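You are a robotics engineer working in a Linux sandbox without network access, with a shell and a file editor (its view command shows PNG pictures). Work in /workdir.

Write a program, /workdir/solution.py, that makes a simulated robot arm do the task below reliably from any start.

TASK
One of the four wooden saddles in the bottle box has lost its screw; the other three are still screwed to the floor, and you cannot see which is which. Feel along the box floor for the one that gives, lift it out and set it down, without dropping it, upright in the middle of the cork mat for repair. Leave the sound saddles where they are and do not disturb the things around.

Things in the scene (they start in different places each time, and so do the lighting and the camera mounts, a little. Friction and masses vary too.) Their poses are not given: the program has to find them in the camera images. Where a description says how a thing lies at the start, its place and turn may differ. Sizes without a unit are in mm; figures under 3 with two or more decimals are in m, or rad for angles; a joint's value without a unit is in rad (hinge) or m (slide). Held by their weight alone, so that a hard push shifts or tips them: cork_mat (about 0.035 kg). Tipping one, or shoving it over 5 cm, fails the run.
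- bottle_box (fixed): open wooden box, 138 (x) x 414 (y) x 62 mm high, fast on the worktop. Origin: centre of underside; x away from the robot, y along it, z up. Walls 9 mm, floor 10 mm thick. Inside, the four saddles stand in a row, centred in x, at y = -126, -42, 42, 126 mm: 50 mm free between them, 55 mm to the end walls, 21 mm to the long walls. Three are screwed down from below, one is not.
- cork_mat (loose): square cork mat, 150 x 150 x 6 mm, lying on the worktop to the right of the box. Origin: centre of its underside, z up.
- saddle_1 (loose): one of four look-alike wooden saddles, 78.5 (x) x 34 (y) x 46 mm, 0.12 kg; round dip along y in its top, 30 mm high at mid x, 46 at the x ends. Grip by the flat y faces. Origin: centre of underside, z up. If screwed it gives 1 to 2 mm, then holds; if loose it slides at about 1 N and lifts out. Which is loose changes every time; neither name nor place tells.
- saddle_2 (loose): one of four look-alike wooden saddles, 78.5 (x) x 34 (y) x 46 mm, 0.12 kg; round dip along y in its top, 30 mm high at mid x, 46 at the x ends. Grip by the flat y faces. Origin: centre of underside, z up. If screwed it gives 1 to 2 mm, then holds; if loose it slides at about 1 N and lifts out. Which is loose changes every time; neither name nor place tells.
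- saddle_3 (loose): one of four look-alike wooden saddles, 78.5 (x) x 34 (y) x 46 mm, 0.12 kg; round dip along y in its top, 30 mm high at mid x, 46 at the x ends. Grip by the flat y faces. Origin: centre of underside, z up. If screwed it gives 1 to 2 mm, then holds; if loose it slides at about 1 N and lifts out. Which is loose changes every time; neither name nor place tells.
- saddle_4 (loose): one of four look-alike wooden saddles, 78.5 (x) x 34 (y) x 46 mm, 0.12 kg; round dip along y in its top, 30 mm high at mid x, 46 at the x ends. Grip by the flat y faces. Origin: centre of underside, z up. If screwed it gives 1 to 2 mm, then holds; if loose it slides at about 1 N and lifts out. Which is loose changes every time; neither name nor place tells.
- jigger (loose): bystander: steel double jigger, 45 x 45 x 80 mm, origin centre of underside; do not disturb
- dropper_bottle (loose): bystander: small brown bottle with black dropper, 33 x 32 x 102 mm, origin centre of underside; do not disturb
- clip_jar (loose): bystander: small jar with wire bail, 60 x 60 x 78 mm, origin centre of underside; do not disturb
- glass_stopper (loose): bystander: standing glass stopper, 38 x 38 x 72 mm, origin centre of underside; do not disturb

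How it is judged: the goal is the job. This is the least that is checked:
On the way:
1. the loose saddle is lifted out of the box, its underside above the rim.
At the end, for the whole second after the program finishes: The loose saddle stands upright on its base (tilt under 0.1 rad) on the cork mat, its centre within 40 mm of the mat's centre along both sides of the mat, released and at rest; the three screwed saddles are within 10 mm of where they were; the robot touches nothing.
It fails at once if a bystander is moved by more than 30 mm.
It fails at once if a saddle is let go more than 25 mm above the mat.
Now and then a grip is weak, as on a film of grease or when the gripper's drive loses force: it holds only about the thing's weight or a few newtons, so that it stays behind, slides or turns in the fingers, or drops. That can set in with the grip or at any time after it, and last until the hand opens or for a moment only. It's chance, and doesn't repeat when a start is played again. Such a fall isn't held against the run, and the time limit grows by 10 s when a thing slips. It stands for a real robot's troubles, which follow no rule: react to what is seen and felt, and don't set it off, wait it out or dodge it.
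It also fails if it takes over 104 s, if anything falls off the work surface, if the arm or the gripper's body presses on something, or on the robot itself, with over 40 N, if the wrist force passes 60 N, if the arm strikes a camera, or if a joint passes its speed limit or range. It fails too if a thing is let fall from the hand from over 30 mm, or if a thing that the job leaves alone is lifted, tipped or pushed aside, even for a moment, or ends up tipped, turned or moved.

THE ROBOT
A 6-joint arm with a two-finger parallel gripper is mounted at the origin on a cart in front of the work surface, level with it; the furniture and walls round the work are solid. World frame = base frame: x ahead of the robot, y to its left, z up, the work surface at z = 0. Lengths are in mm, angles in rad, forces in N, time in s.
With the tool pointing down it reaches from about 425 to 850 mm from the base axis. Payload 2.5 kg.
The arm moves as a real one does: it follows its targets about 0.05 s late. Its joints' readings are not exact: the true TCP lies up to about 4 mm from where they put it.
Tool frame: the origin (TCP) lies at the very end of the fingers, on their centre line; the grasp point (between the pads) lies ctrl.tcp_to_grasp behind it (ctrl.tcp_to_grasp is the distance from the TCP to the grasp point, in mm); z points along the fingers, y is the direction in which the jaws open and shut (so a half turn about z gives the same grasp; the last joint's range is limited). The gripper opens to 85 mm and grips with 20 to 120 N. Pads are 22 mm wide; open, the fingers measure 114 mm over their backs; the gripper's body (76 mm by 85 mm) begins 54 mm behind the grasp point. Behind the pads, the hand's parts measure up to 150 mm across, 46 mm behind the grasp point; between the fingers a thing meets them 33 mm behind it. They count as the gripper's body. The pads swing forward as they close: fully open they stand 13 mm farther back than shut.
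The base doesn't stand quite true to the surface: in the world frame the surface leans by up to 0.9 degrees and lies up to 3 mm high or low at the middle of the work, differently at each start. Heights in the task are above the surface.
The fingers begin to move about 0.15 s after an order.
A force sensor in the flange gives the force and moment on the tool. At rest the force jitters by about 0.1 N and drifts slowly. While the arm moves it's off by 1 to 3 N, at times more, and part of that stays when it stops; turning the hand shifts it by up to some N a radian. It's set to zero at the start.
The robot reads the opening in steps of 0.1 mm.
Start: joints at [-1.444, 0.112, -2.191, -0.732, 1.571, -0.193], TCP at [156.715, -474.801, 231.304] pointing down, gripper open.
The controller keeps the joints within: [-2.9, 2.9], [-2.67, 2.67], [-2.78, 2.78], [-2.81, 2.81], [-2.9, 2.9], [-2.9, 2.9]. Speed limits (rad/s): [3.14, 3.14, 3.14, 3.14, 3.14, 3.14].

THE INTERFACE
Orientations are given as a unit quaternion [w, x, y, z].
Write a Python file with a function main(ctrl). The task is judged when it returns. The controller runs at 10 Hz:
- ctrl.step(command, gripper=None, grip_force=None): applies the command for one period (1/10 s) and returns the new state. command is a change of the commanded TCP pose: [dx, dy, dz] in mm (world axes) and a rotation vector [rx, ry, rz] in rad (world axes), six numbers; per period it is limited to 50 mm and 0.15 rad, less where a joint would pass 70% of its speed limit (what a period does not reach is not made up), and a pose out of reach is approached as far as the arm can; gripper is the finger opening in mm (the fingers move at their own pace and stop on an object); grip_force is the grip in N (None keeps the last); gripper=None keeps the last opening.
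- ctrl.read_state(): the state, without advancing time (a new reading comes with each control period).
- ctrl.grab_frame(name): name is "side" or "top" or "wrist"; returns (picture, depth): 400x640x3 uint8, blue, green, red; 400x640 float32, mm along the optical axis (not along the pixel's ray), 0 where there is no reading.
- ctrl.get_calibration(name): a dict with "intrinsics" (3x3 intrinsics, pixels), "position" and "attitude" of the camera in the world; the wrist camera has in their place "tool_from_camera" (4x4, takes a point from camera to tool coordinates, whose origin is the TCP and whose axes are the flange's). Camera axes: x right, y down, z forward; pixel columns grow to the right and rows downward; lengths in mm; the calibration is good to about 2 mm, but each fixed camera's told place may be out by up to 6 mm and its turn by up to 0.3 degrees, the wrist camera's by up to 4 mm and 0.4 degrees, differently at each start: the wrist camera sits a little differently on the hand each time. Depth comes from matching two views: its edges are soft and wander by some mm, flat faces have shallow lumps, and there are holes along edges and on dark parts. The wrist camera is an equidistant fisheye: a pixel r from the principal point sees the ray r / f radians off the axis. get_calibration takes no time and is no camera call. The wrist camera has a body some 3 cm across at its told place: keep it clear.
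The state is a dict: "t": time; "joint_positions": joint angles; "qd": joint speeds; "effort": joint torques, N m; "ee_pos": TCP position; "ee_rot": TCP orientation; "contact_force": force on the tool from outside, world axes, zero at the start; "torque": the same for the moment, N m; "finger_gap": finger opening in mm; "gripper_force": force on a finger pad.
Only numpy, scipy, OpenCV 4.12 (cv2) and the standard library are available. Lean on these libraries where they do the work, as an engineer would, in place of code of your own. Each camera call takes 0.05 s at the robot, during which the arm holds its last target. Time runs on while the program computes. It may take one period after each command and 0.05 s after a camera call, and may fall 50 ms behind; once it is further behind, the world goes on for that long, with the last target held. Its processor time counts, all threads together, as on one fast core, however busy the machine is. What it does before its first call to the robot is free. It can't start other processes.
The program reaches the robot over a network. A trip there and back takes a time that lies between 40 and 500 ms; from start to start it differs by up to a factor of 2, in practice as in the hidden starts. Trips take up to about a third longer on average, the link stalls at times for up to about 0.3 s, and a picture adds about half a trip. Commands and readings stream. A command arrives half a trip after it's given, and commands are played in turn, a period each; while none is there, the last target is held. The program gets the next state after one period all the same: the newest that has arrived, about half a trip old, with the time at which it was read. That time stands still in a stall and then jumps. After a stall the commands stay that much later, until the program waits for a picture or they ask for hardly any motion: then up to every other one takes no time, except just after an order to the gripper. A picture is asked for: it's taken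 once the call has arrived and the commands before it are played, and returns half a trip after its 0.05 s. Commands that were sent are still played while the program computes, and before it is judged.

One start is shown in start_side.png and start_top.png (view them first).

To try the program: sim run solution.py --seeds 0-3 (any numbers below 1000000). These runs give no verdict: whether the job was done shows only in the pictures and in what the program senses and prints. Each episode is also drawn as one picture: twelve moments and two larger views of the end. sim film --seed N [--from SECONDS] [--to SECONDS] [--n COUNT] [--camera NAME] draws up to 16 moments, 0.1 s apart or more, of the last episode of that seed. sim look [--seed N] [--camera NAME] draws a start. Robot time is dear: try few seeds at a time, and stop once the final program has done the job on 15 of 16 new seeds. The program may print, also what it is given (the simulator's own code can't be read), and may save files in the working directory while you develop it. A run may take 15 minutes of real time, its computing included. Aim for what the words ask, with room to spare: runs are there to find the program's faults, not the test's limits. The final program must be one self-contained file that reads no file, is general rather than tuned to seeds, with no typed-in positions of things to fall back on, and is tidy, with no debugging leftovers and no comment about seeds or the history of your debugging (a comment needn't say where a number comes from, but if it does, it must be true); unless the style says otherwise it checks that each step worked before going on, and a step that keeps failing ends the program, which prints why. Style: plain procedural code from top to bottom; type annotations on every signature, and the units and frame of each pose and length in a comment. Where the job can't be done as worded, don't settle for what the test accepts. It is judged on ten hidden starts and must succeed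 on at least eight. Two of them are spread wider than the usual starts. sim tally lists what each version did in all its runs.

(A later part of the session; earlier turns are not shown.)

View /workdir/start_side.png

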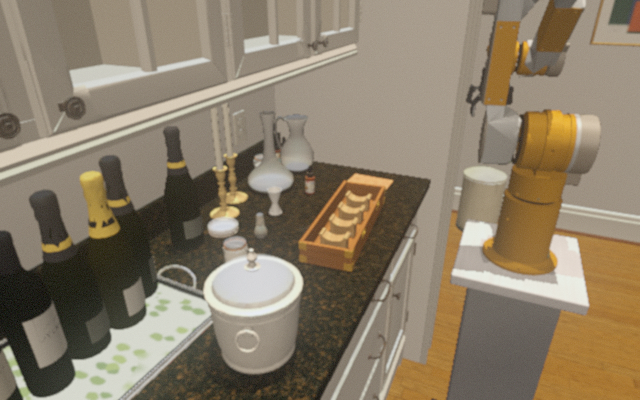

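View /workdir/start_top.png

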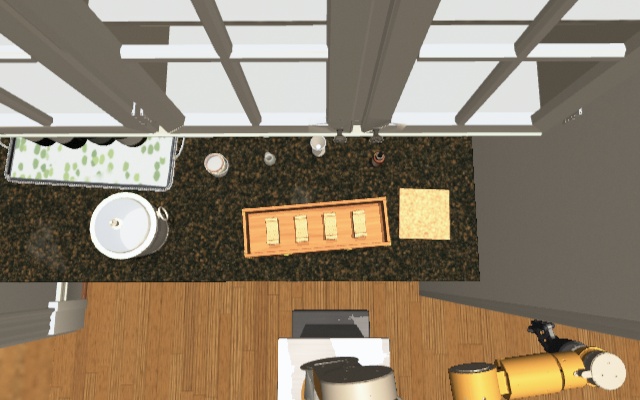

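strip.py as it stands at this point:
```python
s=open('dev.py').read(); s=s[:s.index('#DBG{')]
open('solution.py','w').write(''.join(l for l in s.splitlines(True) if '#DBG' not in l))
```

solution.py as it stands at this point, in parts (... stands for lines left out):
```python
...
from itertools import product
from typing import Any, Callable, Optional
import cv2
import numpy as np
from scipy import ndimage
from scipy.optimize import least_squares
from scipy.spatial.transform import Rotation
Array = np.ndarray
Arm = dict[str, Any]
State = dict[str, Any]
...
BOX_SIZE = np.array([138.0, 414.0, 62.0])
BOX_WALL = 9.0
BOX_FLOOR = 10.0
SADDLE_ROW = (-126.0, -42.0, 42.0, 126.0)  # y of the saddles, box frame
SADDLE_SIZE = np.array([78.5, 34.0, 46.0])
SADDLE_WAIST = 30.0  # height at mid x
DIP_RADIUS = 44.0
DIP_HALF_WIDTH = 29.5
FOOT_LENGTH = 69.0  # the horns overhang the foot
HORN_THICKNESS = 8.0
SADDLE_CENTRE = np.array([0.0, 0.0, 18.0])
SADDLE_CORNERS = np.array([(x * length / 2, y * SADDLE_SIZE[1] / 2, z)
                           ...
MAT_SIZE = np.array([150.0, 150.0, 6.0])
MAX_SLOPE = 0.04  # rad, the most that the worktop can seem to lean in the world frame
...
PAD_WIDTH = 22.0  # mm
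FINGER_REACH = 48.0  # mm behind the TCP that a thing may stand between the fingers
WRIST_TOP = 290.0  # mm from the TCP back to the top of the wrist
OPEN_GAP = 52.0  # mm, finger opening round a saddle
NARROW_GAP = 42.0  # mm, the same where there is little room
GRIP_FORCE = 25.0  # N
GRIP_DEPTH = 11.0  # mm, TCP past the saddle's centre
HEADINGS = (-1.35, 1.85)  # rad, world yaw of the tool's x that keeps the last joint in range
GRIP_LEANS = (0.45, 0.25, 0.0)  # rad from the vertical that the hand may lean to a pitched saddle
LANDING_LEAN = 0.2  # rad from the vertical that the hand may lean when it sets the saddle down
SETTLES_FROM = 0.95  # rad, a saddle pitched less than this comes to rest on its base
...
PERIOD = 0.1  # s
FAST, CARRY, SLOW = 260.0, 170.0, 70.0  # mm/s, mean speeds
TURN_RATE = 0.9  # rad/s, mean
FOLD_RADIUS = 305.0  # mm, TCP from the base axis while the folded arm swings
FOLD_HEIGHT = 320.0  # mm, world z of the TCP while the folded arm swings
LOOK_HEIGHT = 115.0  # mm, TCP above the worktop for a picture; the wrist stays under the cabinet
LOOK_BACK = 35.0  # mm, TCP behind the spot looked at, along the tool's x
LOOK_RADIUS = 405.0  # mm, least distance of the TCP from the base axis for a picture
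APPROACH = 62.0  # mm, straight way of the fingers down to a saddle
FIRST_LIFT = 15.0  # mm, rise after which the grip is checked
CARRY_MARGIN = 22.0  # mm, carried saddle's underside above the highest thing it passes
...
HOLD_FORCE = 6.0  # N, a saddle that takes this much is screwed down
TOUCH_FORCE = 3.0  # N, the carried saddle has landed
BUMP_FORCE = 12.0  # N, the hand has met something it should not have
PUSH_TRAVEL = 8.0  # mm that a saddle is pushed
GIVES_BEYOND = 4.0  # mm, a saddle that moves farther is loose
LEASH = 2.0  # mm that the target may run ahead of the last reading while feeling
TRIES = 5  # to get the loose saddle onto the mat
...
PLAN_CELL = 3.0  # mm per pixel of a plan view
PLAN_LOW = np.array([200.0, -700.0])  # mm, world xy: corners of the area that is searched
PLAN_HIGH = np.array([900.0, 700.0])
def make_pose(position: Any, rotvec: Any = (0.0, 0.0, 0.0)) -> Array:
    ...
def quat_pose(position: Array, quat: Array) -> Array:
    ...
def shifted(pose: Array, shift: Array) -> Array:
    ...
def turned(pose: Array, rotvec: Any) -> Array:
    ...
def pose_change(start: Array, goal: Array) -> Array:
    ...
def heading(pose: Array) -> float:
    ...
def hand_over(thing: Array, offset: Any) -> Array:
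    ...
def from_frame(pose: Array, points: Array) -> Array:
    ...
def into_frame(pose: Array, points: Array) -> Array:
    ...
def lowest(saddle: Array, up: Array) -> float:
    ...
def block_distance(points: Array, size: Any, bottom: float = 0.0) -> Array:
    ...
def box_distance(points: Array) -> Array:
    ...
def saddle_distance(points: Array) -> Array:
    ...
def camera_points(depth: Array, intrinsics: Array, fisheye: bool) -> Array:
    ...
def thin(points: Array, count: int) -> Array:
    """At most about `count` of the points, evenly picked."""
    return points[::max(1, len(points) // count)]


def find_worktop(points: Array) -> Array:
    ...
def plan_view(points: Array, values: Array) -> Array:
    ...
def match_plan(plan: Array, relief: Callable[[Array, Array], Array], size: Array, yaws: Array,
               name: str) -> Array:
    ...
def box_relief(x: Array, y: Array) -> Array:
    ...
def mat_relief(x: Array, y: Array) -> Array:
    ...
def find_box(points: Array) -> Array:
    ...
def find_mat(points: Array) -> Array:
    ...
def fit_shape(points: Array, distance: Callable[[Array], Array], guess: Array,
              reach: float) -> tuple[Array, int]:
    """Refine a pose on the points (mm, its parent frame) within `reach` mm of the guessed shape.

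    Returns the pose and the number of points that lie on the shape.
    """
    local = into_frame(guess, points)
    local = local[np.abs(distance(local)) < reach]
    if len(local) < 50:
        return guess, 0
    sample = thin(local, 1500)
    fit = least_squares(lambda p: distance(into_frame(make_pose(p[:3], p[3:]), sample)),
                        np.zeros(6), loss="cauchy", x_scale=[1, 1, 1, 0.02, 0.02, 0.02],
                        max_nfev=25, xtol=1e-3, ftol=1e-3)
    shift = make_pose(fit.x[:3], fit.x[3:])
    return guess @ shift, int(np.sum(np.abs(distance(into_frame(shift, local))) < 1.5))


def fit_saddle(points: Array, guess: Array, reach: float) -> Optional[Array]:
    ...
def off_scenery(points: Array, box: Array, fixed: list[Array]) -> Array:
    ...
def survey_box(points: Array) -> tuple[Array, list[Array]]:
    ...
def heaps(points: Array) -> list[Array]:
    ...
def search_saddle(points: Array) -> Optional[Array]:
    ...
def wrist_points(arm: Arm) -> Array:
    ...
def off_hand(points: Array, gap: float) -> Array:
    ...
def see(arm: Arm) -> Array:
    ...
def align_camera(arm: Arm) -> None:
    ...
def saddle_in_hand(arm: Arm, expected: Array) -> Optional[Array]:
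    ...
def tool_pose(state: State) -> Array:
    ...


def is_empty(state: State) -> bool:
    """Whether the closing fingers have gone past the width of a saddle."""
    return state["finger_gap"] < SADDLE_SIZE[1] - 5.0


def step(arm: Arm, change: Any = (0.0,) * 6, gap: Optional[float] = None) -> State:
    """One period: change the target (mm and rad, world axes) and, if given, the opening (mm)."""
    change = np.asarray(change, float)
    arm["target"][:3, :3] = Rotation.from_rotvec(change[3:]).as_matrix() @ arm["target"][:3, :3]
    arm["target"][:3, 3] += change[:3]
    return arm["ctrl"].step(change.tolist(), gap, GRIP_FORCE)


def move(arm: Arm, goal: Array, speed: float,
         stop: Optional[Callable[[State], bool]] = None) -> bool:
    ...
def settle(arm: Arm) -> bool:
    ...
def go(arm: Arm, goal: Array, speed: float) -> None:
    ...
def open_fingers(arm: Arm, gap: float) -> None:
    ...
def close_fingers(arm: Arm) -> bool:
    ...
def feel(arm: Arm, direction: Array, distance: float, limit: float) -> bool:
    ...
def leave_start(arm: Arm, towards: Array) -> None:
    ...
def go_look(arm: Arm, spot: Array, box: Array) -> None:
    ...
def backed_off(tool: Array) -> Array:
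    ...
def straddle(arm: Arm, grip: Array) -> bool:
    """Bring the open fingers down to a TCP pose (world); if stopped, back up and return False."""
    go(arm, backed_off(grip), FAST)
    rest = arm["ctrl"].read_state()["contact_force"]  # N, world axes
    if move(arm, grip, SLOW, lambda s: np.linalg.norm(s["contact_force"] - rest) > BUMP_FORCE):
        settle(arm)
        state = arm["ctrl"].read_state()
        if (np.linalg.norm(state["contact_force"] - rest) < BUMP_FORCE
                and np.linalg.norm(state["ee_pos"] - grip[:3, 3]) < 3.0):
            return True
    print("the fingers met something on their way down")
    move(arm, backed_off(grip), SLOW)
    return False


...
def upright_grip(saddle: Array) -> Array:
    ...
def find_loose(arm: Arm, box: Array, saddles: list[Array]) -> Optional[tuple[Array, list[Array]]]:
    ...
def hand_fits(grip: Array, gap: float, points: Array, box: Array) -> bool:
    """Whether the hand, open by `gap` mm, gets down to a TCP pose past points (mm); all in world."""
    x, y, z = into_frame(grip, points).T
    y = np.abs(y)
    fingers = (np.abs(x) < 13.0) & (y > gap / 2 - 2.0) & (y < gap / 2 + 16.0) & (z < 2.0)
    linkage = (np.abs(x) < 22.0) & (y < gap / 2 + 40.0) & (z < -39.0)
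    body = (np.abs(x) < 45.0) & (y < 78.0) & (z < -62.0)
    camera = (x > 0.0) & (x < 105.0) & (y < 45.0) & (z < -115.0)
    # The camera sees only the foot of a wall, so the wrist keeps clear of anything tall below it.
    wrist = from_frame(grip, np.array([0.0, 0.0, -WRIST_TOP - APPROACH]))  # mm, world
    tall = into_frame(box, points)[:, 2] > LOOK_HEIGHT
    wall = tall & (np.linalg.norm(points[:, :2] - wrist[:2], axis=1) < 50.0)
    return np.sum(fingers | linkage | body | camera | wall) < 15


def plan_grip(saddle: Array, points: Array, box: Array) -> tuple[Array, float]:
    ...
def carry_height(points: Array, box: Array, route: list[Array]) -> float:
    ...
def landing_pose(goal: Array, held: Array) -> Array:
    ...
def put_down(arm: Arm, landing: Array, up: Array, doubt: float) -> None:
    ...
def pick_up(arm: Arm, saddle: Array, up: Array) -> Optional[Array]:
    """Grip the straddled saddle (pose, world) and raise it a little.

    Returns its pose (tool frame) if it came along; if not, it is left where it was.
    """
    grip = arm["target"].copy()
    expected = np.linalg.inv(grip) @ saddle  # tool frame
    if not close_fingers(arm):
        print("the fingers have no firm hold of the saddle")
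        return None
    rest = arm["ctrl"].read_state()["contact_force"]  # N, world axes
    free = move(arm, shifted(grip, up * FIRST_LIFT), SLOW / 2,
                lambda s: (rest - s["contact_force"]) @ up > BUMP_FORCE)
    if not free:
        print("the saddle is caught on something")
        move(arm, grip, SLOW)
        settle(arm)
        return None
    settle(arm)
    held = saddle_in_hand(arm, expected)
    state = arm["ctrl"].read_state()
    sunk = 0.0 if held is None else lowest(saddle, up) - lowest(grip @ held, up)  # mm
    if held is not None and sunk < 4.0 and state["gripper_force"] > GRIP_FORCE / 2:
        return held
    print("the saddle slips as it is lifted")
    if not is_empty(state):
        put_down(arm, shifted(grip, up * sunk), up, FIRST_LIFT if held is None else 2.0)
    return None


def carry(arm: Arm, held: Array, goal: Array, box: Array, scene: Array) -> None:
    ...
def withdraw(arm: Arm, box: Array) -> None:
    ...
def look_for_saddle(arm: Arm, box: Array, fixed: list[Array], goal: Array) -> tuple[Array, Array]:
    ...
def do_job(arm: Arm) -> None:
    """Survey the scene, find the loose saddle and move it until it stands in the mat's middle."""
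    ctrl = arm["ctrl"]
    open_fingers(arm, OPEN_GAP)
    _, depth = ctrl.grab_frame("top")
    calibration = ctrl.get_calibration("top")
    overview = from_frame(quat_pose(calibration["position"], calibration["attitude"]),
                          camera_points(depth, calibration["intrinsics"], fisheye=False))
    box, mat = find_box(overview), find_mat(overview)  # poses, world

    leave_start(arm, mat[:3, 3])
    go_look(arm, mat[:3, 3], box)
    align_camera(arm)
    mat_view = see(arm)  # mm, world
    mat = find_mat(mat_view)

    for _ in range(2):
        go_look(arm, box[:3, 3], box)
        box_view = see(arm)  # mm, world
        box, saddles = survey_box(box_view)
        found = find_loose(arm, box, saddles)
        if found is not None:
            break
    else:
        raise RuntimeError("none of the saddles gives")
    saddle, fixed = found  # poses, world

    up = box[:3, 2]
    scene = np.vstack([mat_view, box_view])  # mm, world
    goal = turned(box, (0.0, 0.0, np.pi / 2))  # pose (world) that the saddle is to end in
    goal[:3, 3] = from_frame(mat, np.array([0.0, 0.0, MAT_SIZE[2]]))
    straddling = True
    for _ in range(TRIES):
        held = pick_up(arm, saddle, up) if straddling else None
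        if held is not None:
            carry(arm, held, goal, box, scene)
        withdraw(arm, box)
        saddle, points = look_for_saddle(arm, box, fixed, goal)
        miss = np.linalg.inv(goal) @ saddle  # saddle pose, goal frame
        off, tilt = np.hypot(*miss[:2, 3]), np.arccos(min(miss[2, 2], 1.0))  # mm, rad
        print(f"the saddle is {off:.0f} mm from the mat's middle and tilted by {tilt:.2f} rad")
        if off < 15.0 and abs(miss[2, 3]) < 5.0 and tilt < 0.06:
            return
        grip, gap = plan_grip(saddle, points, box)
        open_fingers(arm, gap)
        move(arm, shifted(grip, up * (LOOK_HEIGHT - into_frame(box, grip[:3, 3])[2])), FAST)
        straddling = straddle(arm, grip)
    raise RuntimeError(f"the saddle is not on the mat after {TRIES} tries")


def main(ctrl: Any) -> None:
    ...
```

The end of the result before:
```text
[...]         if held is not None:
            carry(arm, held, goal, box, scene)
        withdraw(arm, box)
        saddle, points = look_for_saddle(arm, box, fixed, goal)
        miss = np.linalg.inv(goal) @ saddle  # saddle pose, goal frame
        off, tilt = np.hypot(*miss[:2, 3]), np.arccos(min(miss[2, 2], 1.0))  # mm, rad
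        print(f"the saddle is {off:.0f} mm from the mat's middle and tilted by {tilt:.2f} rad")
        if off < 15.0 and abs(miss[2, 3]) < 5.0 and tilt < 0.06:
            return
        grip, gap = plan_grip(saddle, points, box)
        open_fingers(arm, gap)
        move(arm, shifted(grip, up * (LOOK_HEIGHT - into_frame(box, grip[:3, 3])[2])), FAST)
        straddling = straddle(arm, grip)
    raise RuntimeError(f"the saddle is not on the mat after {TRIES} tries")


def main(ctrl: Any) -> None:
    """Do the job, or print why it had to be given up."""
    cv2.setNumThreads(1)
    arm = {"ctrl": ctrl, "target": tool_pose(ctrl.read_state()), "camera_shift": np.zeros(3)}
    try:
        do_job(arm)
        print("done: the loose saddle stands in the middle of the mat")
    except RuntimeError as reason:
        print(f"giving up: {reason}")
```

```bash
cd /workdir; python3 - <<'E'
s=open('dev.py').read()
def rep(a,b):
    global s
    assert s.count(a)==1,a
    s=s.replace(a,b)
rep('''    fit = least_squares(lambda p: distance(into_frame(make_pose(p[:3], p[3:]), sample)),
                        np.zeros(6), loss="cauchy", x_scale=[1, 1, 1, 0.02, 0.02, 0.02],
''','''
    def residuals(change: Array) -> Array:
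        """Distances (mm) to the shape after a shift (mm) and a turn (rad) in the guess's frame."""
        return distance(into_frame(make_pose(change[:3], change[3:]), sample))

    fit = least_squares(residuals, np.zeros(6), loss="cauchy", x_scale=[1, 1, 1, 0.02, 0.02, 0.02],
''')
rep('''def step(arm''','''def bump_watch(arm: Arm) -> Callable[[State], bool]:
    """A test of whether a reading's force has come to differ from the present one by a bump."""
    rest = arm["ctrl"].read_state()["contact_force"]  # N, world axes

    def bumped(state: State) -> bool:
        return bool(np.linalg.norm(state["contact_force"] - rest) > BUMP_FORCE)

    return bumped


def step(arm''')
rep('''    rest = arm["ctrl"].read_state()["contact_force"]  # N, world axes
    if move(arm, grip, SLOW, lambda s: np.linalg.norm(s["contact_force"] - rest) > BUMP_FORCE):
''','''    bumped = bump_watch(arm)
    if move(arm, grip, SLOW, bumped):
''')
rep('''        if (np.linalg.norm(state["contact_force"] - rest) < BUMP_FORCE
                and np.linalg.norm(state["ee_pos"] - grip[:3, 3]) < 3.0):
''','''        if not bumped(state) and np.linalg.norm(state["ee_pos"] - grip[:3, 3]) < 3.0:
''')
rep('''    rest = arm["ctrl"].read_state()["contact_force"]  # N, world axes
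    free = move(arm, shifted(grip, up * FIRST_LIFT), SLOW / 2,
                lambda s: (rest - s["contact_force"]) @ up > BUMP_FORCE)
    if not free:
''','''    if not move(arm, shifted(grip, up * FIRST_LIFT), SLOW / 2, bump_watch(arm)):
''')
rep('gets down to a TCP pose past points (mm); all in world."""','gets down to a TCP pose past the points.\n\n    Poses and points (mm) are in the world frame.\n    """')
rep('''        box, saddles = survey_box(box_view)
''','''        try:
            box, saddles = survey_box(box_view)
        except RuntimeError as reason:
            print(reason)
            continue
''')
rep('"none of the saddles gives"','"no loose saddle was found in two rounds"')
rep('''"""At most about `count` of the points, evenly picked."""''','''"""An even pick of the points, fewer than twice `count`."""''')
open('dev.py','w').write(s)
E
python3 strip.py; awk 'length>100{print FILENAME": "FNR": "$0}' solution.py; grep -n "lambda\|DBG\|pickle" solution.py; sim run solution.py --seeds 101;  sim run solution.py --seeds 200-204
```

```text
seed 101: ran (40.83 s, 0.92 s of it while the program computed)
  peaks (forces smoothed over 0.04 s; joint_speed as a share of its limit): {'wrist_N': 14.48, 'joint_speed': 0.48}
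  printed:
    saddle 1 of the row does not resist and is seen 7.7 mm on
    the saddle is 1 mm from the mat's middle and tilted by 0.00 rad
    done: the loose saddle stands in the middle of the mat
seed 101 drawn, picture: /workdir/pics/film_30_101.png
1 run
seed 200: ran (41.53 s, 0.94 s of it while the program computed)
  peaks (forces smoothed over 0.04 s; joint_speed as a share of its limit): {'wrist_N': 10.26, 'joint_speed': 0.47}
  printed:
    saddle 1 of the row does not resist and is seen 7.0 mm on
    the saddle is 1 mm from the mat's middle and tilted by 0.00 rad
    done: the loose saddle stands in the middle of the mat
seed 201: ran (50.85 s, 0.92 s of it while the program computed)
  peaks (forces smoothed over 0.04 s; joint_speed as a share of its limit): {'wrist_N': 14.71, 'joint_speed': 0.48}
  printed:
    saddle 1 of the row holds
    saddle 2 of the row does not resist and is seen 6.4 mm on
    the saddle is 2 mm from the mat's middle and tilted by 0.01 rad
    done: the loose saddle stands in the middle of the mat
seed 202: ran (61.98 s, 0.9 s of it while the program computed)
  peaks (forces smoothed over 0.04 s; joint_speed as a share of its limit): {'wrist_N': 11.29, 'joint_speed': 0.46}
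  printed:
    saddle 1 of the row holds
    saddle 2 of the row holds
    saddle 3 of the row holds
    saddle 4 of the row does not resist and is seen 8.9 mm on
    the saddle is 1 mm from the mat's middle and tilted by 0.00 rad
    done: the loose saddle stands in the middle of the mat
seed 203: ran (61.81 s, 0.83 s of it while the program computed)
  peaks (forces smoothed over 0.04 s; joint_speed as a share of its limit): {'wrist_N': 10.72, 'joint_speed': 0.56}
  printed:
    saddle 1 of the row holds
    saddle 2 of the row holds
    saddle 3 of the row holds
    saddle 4 of the row does not resist and is seen 6.5 mm on
    the saddle is 2 mm from the mat's middle and tilted by 0.01 rad
    done: the loose saddle stands in the middle of the mat
seed 204: ran (53.46 s, 0.89 s of it while the program computed)
  peaks (forces smoothed over 0.04 s; joint_speed as a share of its limit): {'wrist_N': 14.41, 'joint_speed': 0.46}
  printed:
    saddle 1 of the row holds
    saddle 2 of the row does not resist and is seen 6.7 mm on
    the saddle is 2 mm from the mat's middle and tilted by 0.00 rad
    done: the loose saddle stands in the middle of the mat
seed 200 drawn, picture: /workdir/pics/film_35_200.png
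seed 201 drawn, picture: /workdir/pics/film_35_201.png
seed 202 drawn, picture: /workdir/pics/film_35_202.png
seed 203 drawn, picture: /workdir/pics/film_35_203.png
seed 204 drawn, picture: /workdir/pics/film_35_204.png
5 run
```

```bash
cd /workdir; sim run solution.py --seeds 205-210 | grep -v "drawn\|printed\|holds"
```

```text
seed 205: ran (41.28 s, 0.88 s of it while the program computed)
  peaks (forces smoothed over 0.04 s; joint_speed as a share of its limit): {'wrist_N': 14.48, 'joint_speed': 0.56}
    saddle 1 of the row does not resist and is seen 7.0 mm on
    the saddle is 1 mm from the mat's middle and tilted by 0.00 rad
    done: the loose saddle stands in the middle of the mat
seed 206: ran (55.22 s, 0.93 s of it while the program computed)
  peaks (forces smoothed over 0.04 s; joint_speed as a share of its limit): {'wrist_N': 16.98, 'joint_speed': 0.53}
    saddle 2 of the row does not resist and is seen 7.3 mm on
    the saddle is 1 mm from the mat's middle and tilted by 0.00 rad
    done: the loose saddle stands in the middle of the mat
seed 207: ran (72.96 s, 0.92 s of it while the program computed)
  peaks (forces smoothed over 0.04 s; joint_speed as a share of its limit): {'wrist_N': 9.91, 'joint_speed': 0.48}
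    saddle 4 of the row does not resist and is seen 6.6 mm on
    the saddle is 2 mm from the mat's middle and tilted by 0.00 rad
    done: the loose saddle stands in the middle of the mat
seed 208: ran (62.7 s, 0.88 s of it while the program computed)
  peaks (forces smoothed over 0.04 s; joint_speed as a share of its limit): {'wrist_N': 14.73, 'joint_speed': 0.57}
    saddle 3 of the row does not resist and is seen 9.2 mm on
    the saddle is 1 mm from the mat's middle and tilted by 0.01 rad
    done: the loose saddle stands in the middle of the mat
seed 209: ran (46.38 s, 0.92 s of it while the program computed)
  peaks (forces smoothed over 0.04 s; joint_speed as a share of its limit): {'wrist_N': 15.41, 'joint_speed': 0.51}
    saddle 2 of the row does not resist and is seen 6.7 mm on
    the saddle is 1 mm from the mat's middle and tilted by 0.00 rad
    done: the loose saddle stands in the middle of the mat
seed 210: ran (40.14 s, 0.86 s of it while the program computed)
  peaks (forces smoothed over 0.04 s; joint_speed as a share of its limit): {'wrist_N': 12.79, 'joint_speed': 0.47}
    saddle 1 of the row does not resist and is seen 6.7 mm on
    the saddle is 1 mm from the mat's middle and tilted by 0.01 rad
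    done: the loose saddle stands in the middle of the mat
6 run
```

```bash
cd /workdir; sim run solution.py --seeds 211-215 | grep -v "drawn\|printed\|holds"; python3 - <<'E'
import cv2,glob,numpy as np
ims=[]
for s in range(200,216):
    f=glob.glob('/workdir/pics/film_*_%d.png'%s)
    if f:
        im=cv2.imread(f[0])[675:]; t=np.hstack([cv2.resize(im[100:350,170:430],(200,192)),im[150:342,680:1110]])
        ims.append(cv2.putText(t,str(s),(3,18),0,.6,(0,255,255),2))
while len(ims)%3: ims.append(ims[0]*0)
cv2.imwrite('/workdir/v.png',np.vstack([np.hstack(ims[i:i+3]) for i in range(0,len(ims),3)]))
E
sim tally
```

View /workdir/v.png

```text
seed 211: ran (64.24 s, 0.88 s of it while the program computed)
  peaks (forces smoothed over 0.04 s; joint_speed as a share of its limit): {'wrist_N': 14.74, 'joint_speed': 0.45}
    saddle 3 of the row does not resist and is seen 9.3 mm on
    the saddle is 1 mm from the mat's middle and tilted by 0.00 rad
    done: the loose saddle stands in the middle of the mat
seed 212: ran (47.92 s, 0.93 s of it while the program computed)
  peaks (forces smoothed over 0.04 s; joint_speed as a share of its limit): {'wrist_N': 8.65, 'joint_speed': 0.45}
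    saddle 2 of the row does not resist and is seen 7.0 mm on
    the saddle is 2 mm from the mat's middle and tilted by 0.00 rad
    done: the loose saddle stands in the middle of the mat
seed 213: ran (61.45 s, 0.95 s of it while the program computed)
  peaks (forces smoothed over 0.04 s; joint_speed as a share of its limit): {'wrist_N': 11.66, 'joint_speed': 0.45}
    saddle 4 of the row does not resist and is seen 9.1 mm on
    the saddle is 2 mm from the mat's middle and tilted by 0.00 rad
    done: the loose saddle stands in the middle of the mat
seed 214: ran (55.06 s, 0.9 s of it while the program computed)
  peaks (forces smoothed over 0.04 s; joint_speed as a share of its limit): {'wrist_N': 9.77, 'joint_speed': 0.46}
    saddle 2 of the row does not resist and is seen 6.9 mm on
    the saddle is 2 mm from the mat's middle and tilted by 0.01 rad
    done: the loose saddle stands in the middle of the mat
seed 215: ran (53.59 s, 0.89 s of it while the program computed)
  peaks (forces smoothed over 0.04 s; joint_speed as a share of its limit): {'wrist_N': 10.5, 'joint_speed': 0.46}
    saddle 3 of the row does not resist and is seen 8.8 mm on
    the saddle is 2 mm from the mat's middle and tilted by 0.00 rad
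    done: the loose saddle stands in the middle of the mat
5 run
versions 1-2: 4 runs
version 3, look.py: 3 runs, on seeds 0-2; peak wrist force 2 N, highest fall 0 mm, largest shift of a thing to be left alone 0 mm
version 4, dev.py: 2 runs, on seeds 0-1; peak wrist force 14 N, highest fall 0 mm, largest shift of a thing to be left alone 0 mm
version 5, dev.py: 6 runs, on seeds 4-9; peak wrist force 18 N, highest fall 0 mm, largest shift of a thing to be left alone 0 mm
version 6, dev.py: 3 runs, on seeds 10-12; peak wrist force 13 N, highest fall 0 mm, largest shift of a thing to be left alone 0 mm
version 7, drop.py: 1 runs, on seeds 12; peak wrist force 7 N, highest fall 26 mm, largest shift of a thing to be left alone 0 mm
version 8, drop.py: 1 runs, on seeds 10; peak wrist force 9 N, highest fall 31 mm, largest shift of a thing to be left alone 0 mm
version 9, drop.py: 1 runs, on seeds 10; peak wrist force 10 N, highest fall 26 mm, largest shift of a thing to be left alone 0 mm
version 10, drop.py: 1 runs, on seeds 12; peak wrist force 13 N, highest fall 23 mm, largest shift of a thing to be left alone 0 mm
version 11, drop.py: 1 runs, on seeds 12; peak wrist force 7 N, highest fall 10 mm, largest shift of a thing to be left alone 0 mm
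version 12, solution.py: 4 runs, on seeds 100-103; peak wrist force 15 N, highest fall 0 mm, largest shift of a thing to be left alone 0 mm
version 13, dbg.py: 1 runs, on seeds 101; peak wrist force 15 N, highest fall 0 mm, largest shift of a thing to be left alone 0 mm
version 14, solution.py as it stands: 17 runs, on seeds 101,200-215; peak wrist force 17 N, highest fall 0 mm, largest shift of a thing to be left alone 0 mm
```

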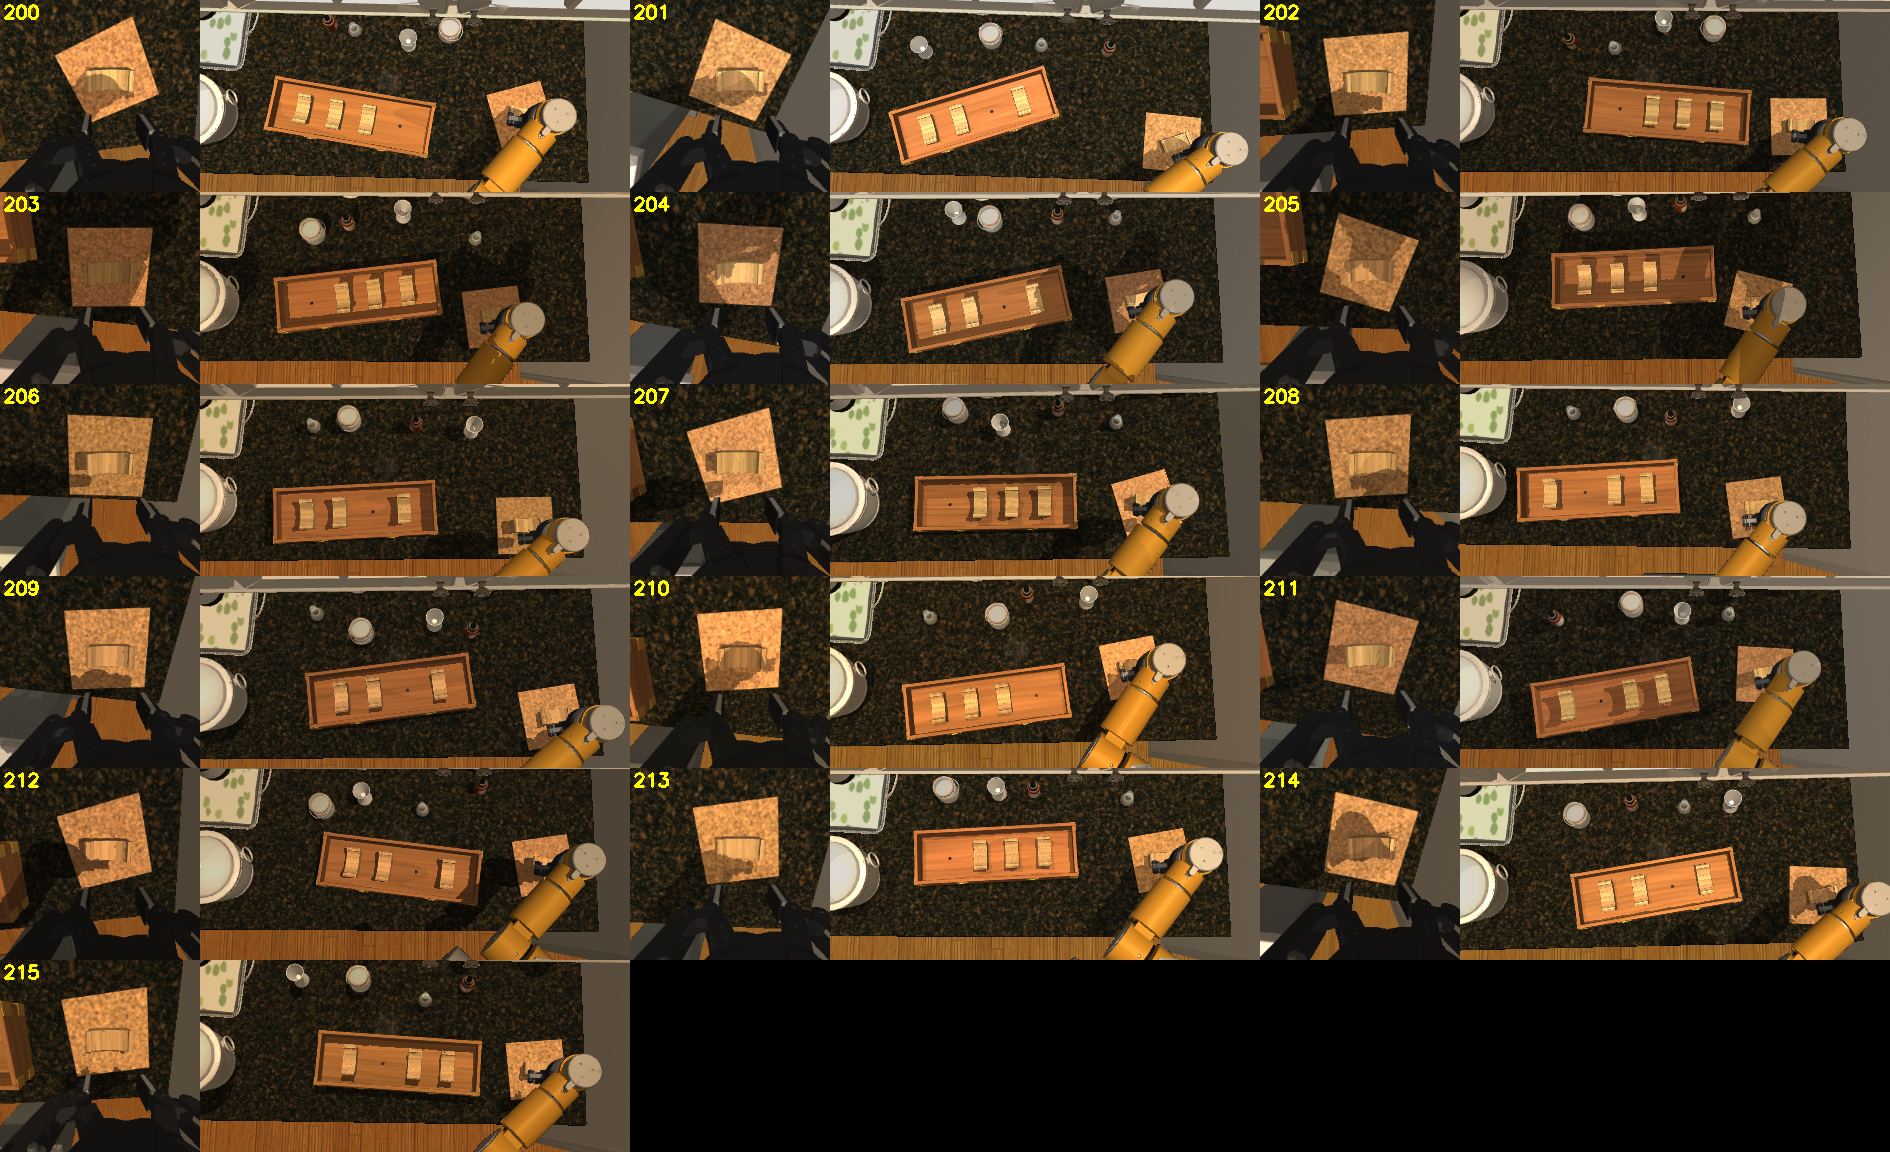

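```bash
cd /workdir; rm -rf cap.py kin.py fit.py top.py look.py viz.py v3.py v4.py t[1-5].py tr.py dbg.py drop.py dev.py dev_v1.py strip.py v.png v2.png a.png data __pycache__; ls; python3 -B -c "import solution; print('imports ok')"; sim tally | tail -1
```

```text
pics
solution.py
start_side.png
start_top.png
imports ok
version 14, solution.py as it stands: 17 runs, on seeds 101,200-215; peak wrist force 17 N, highest fall 0 mm, largest shift of a thing to be left alone 0 mm
```

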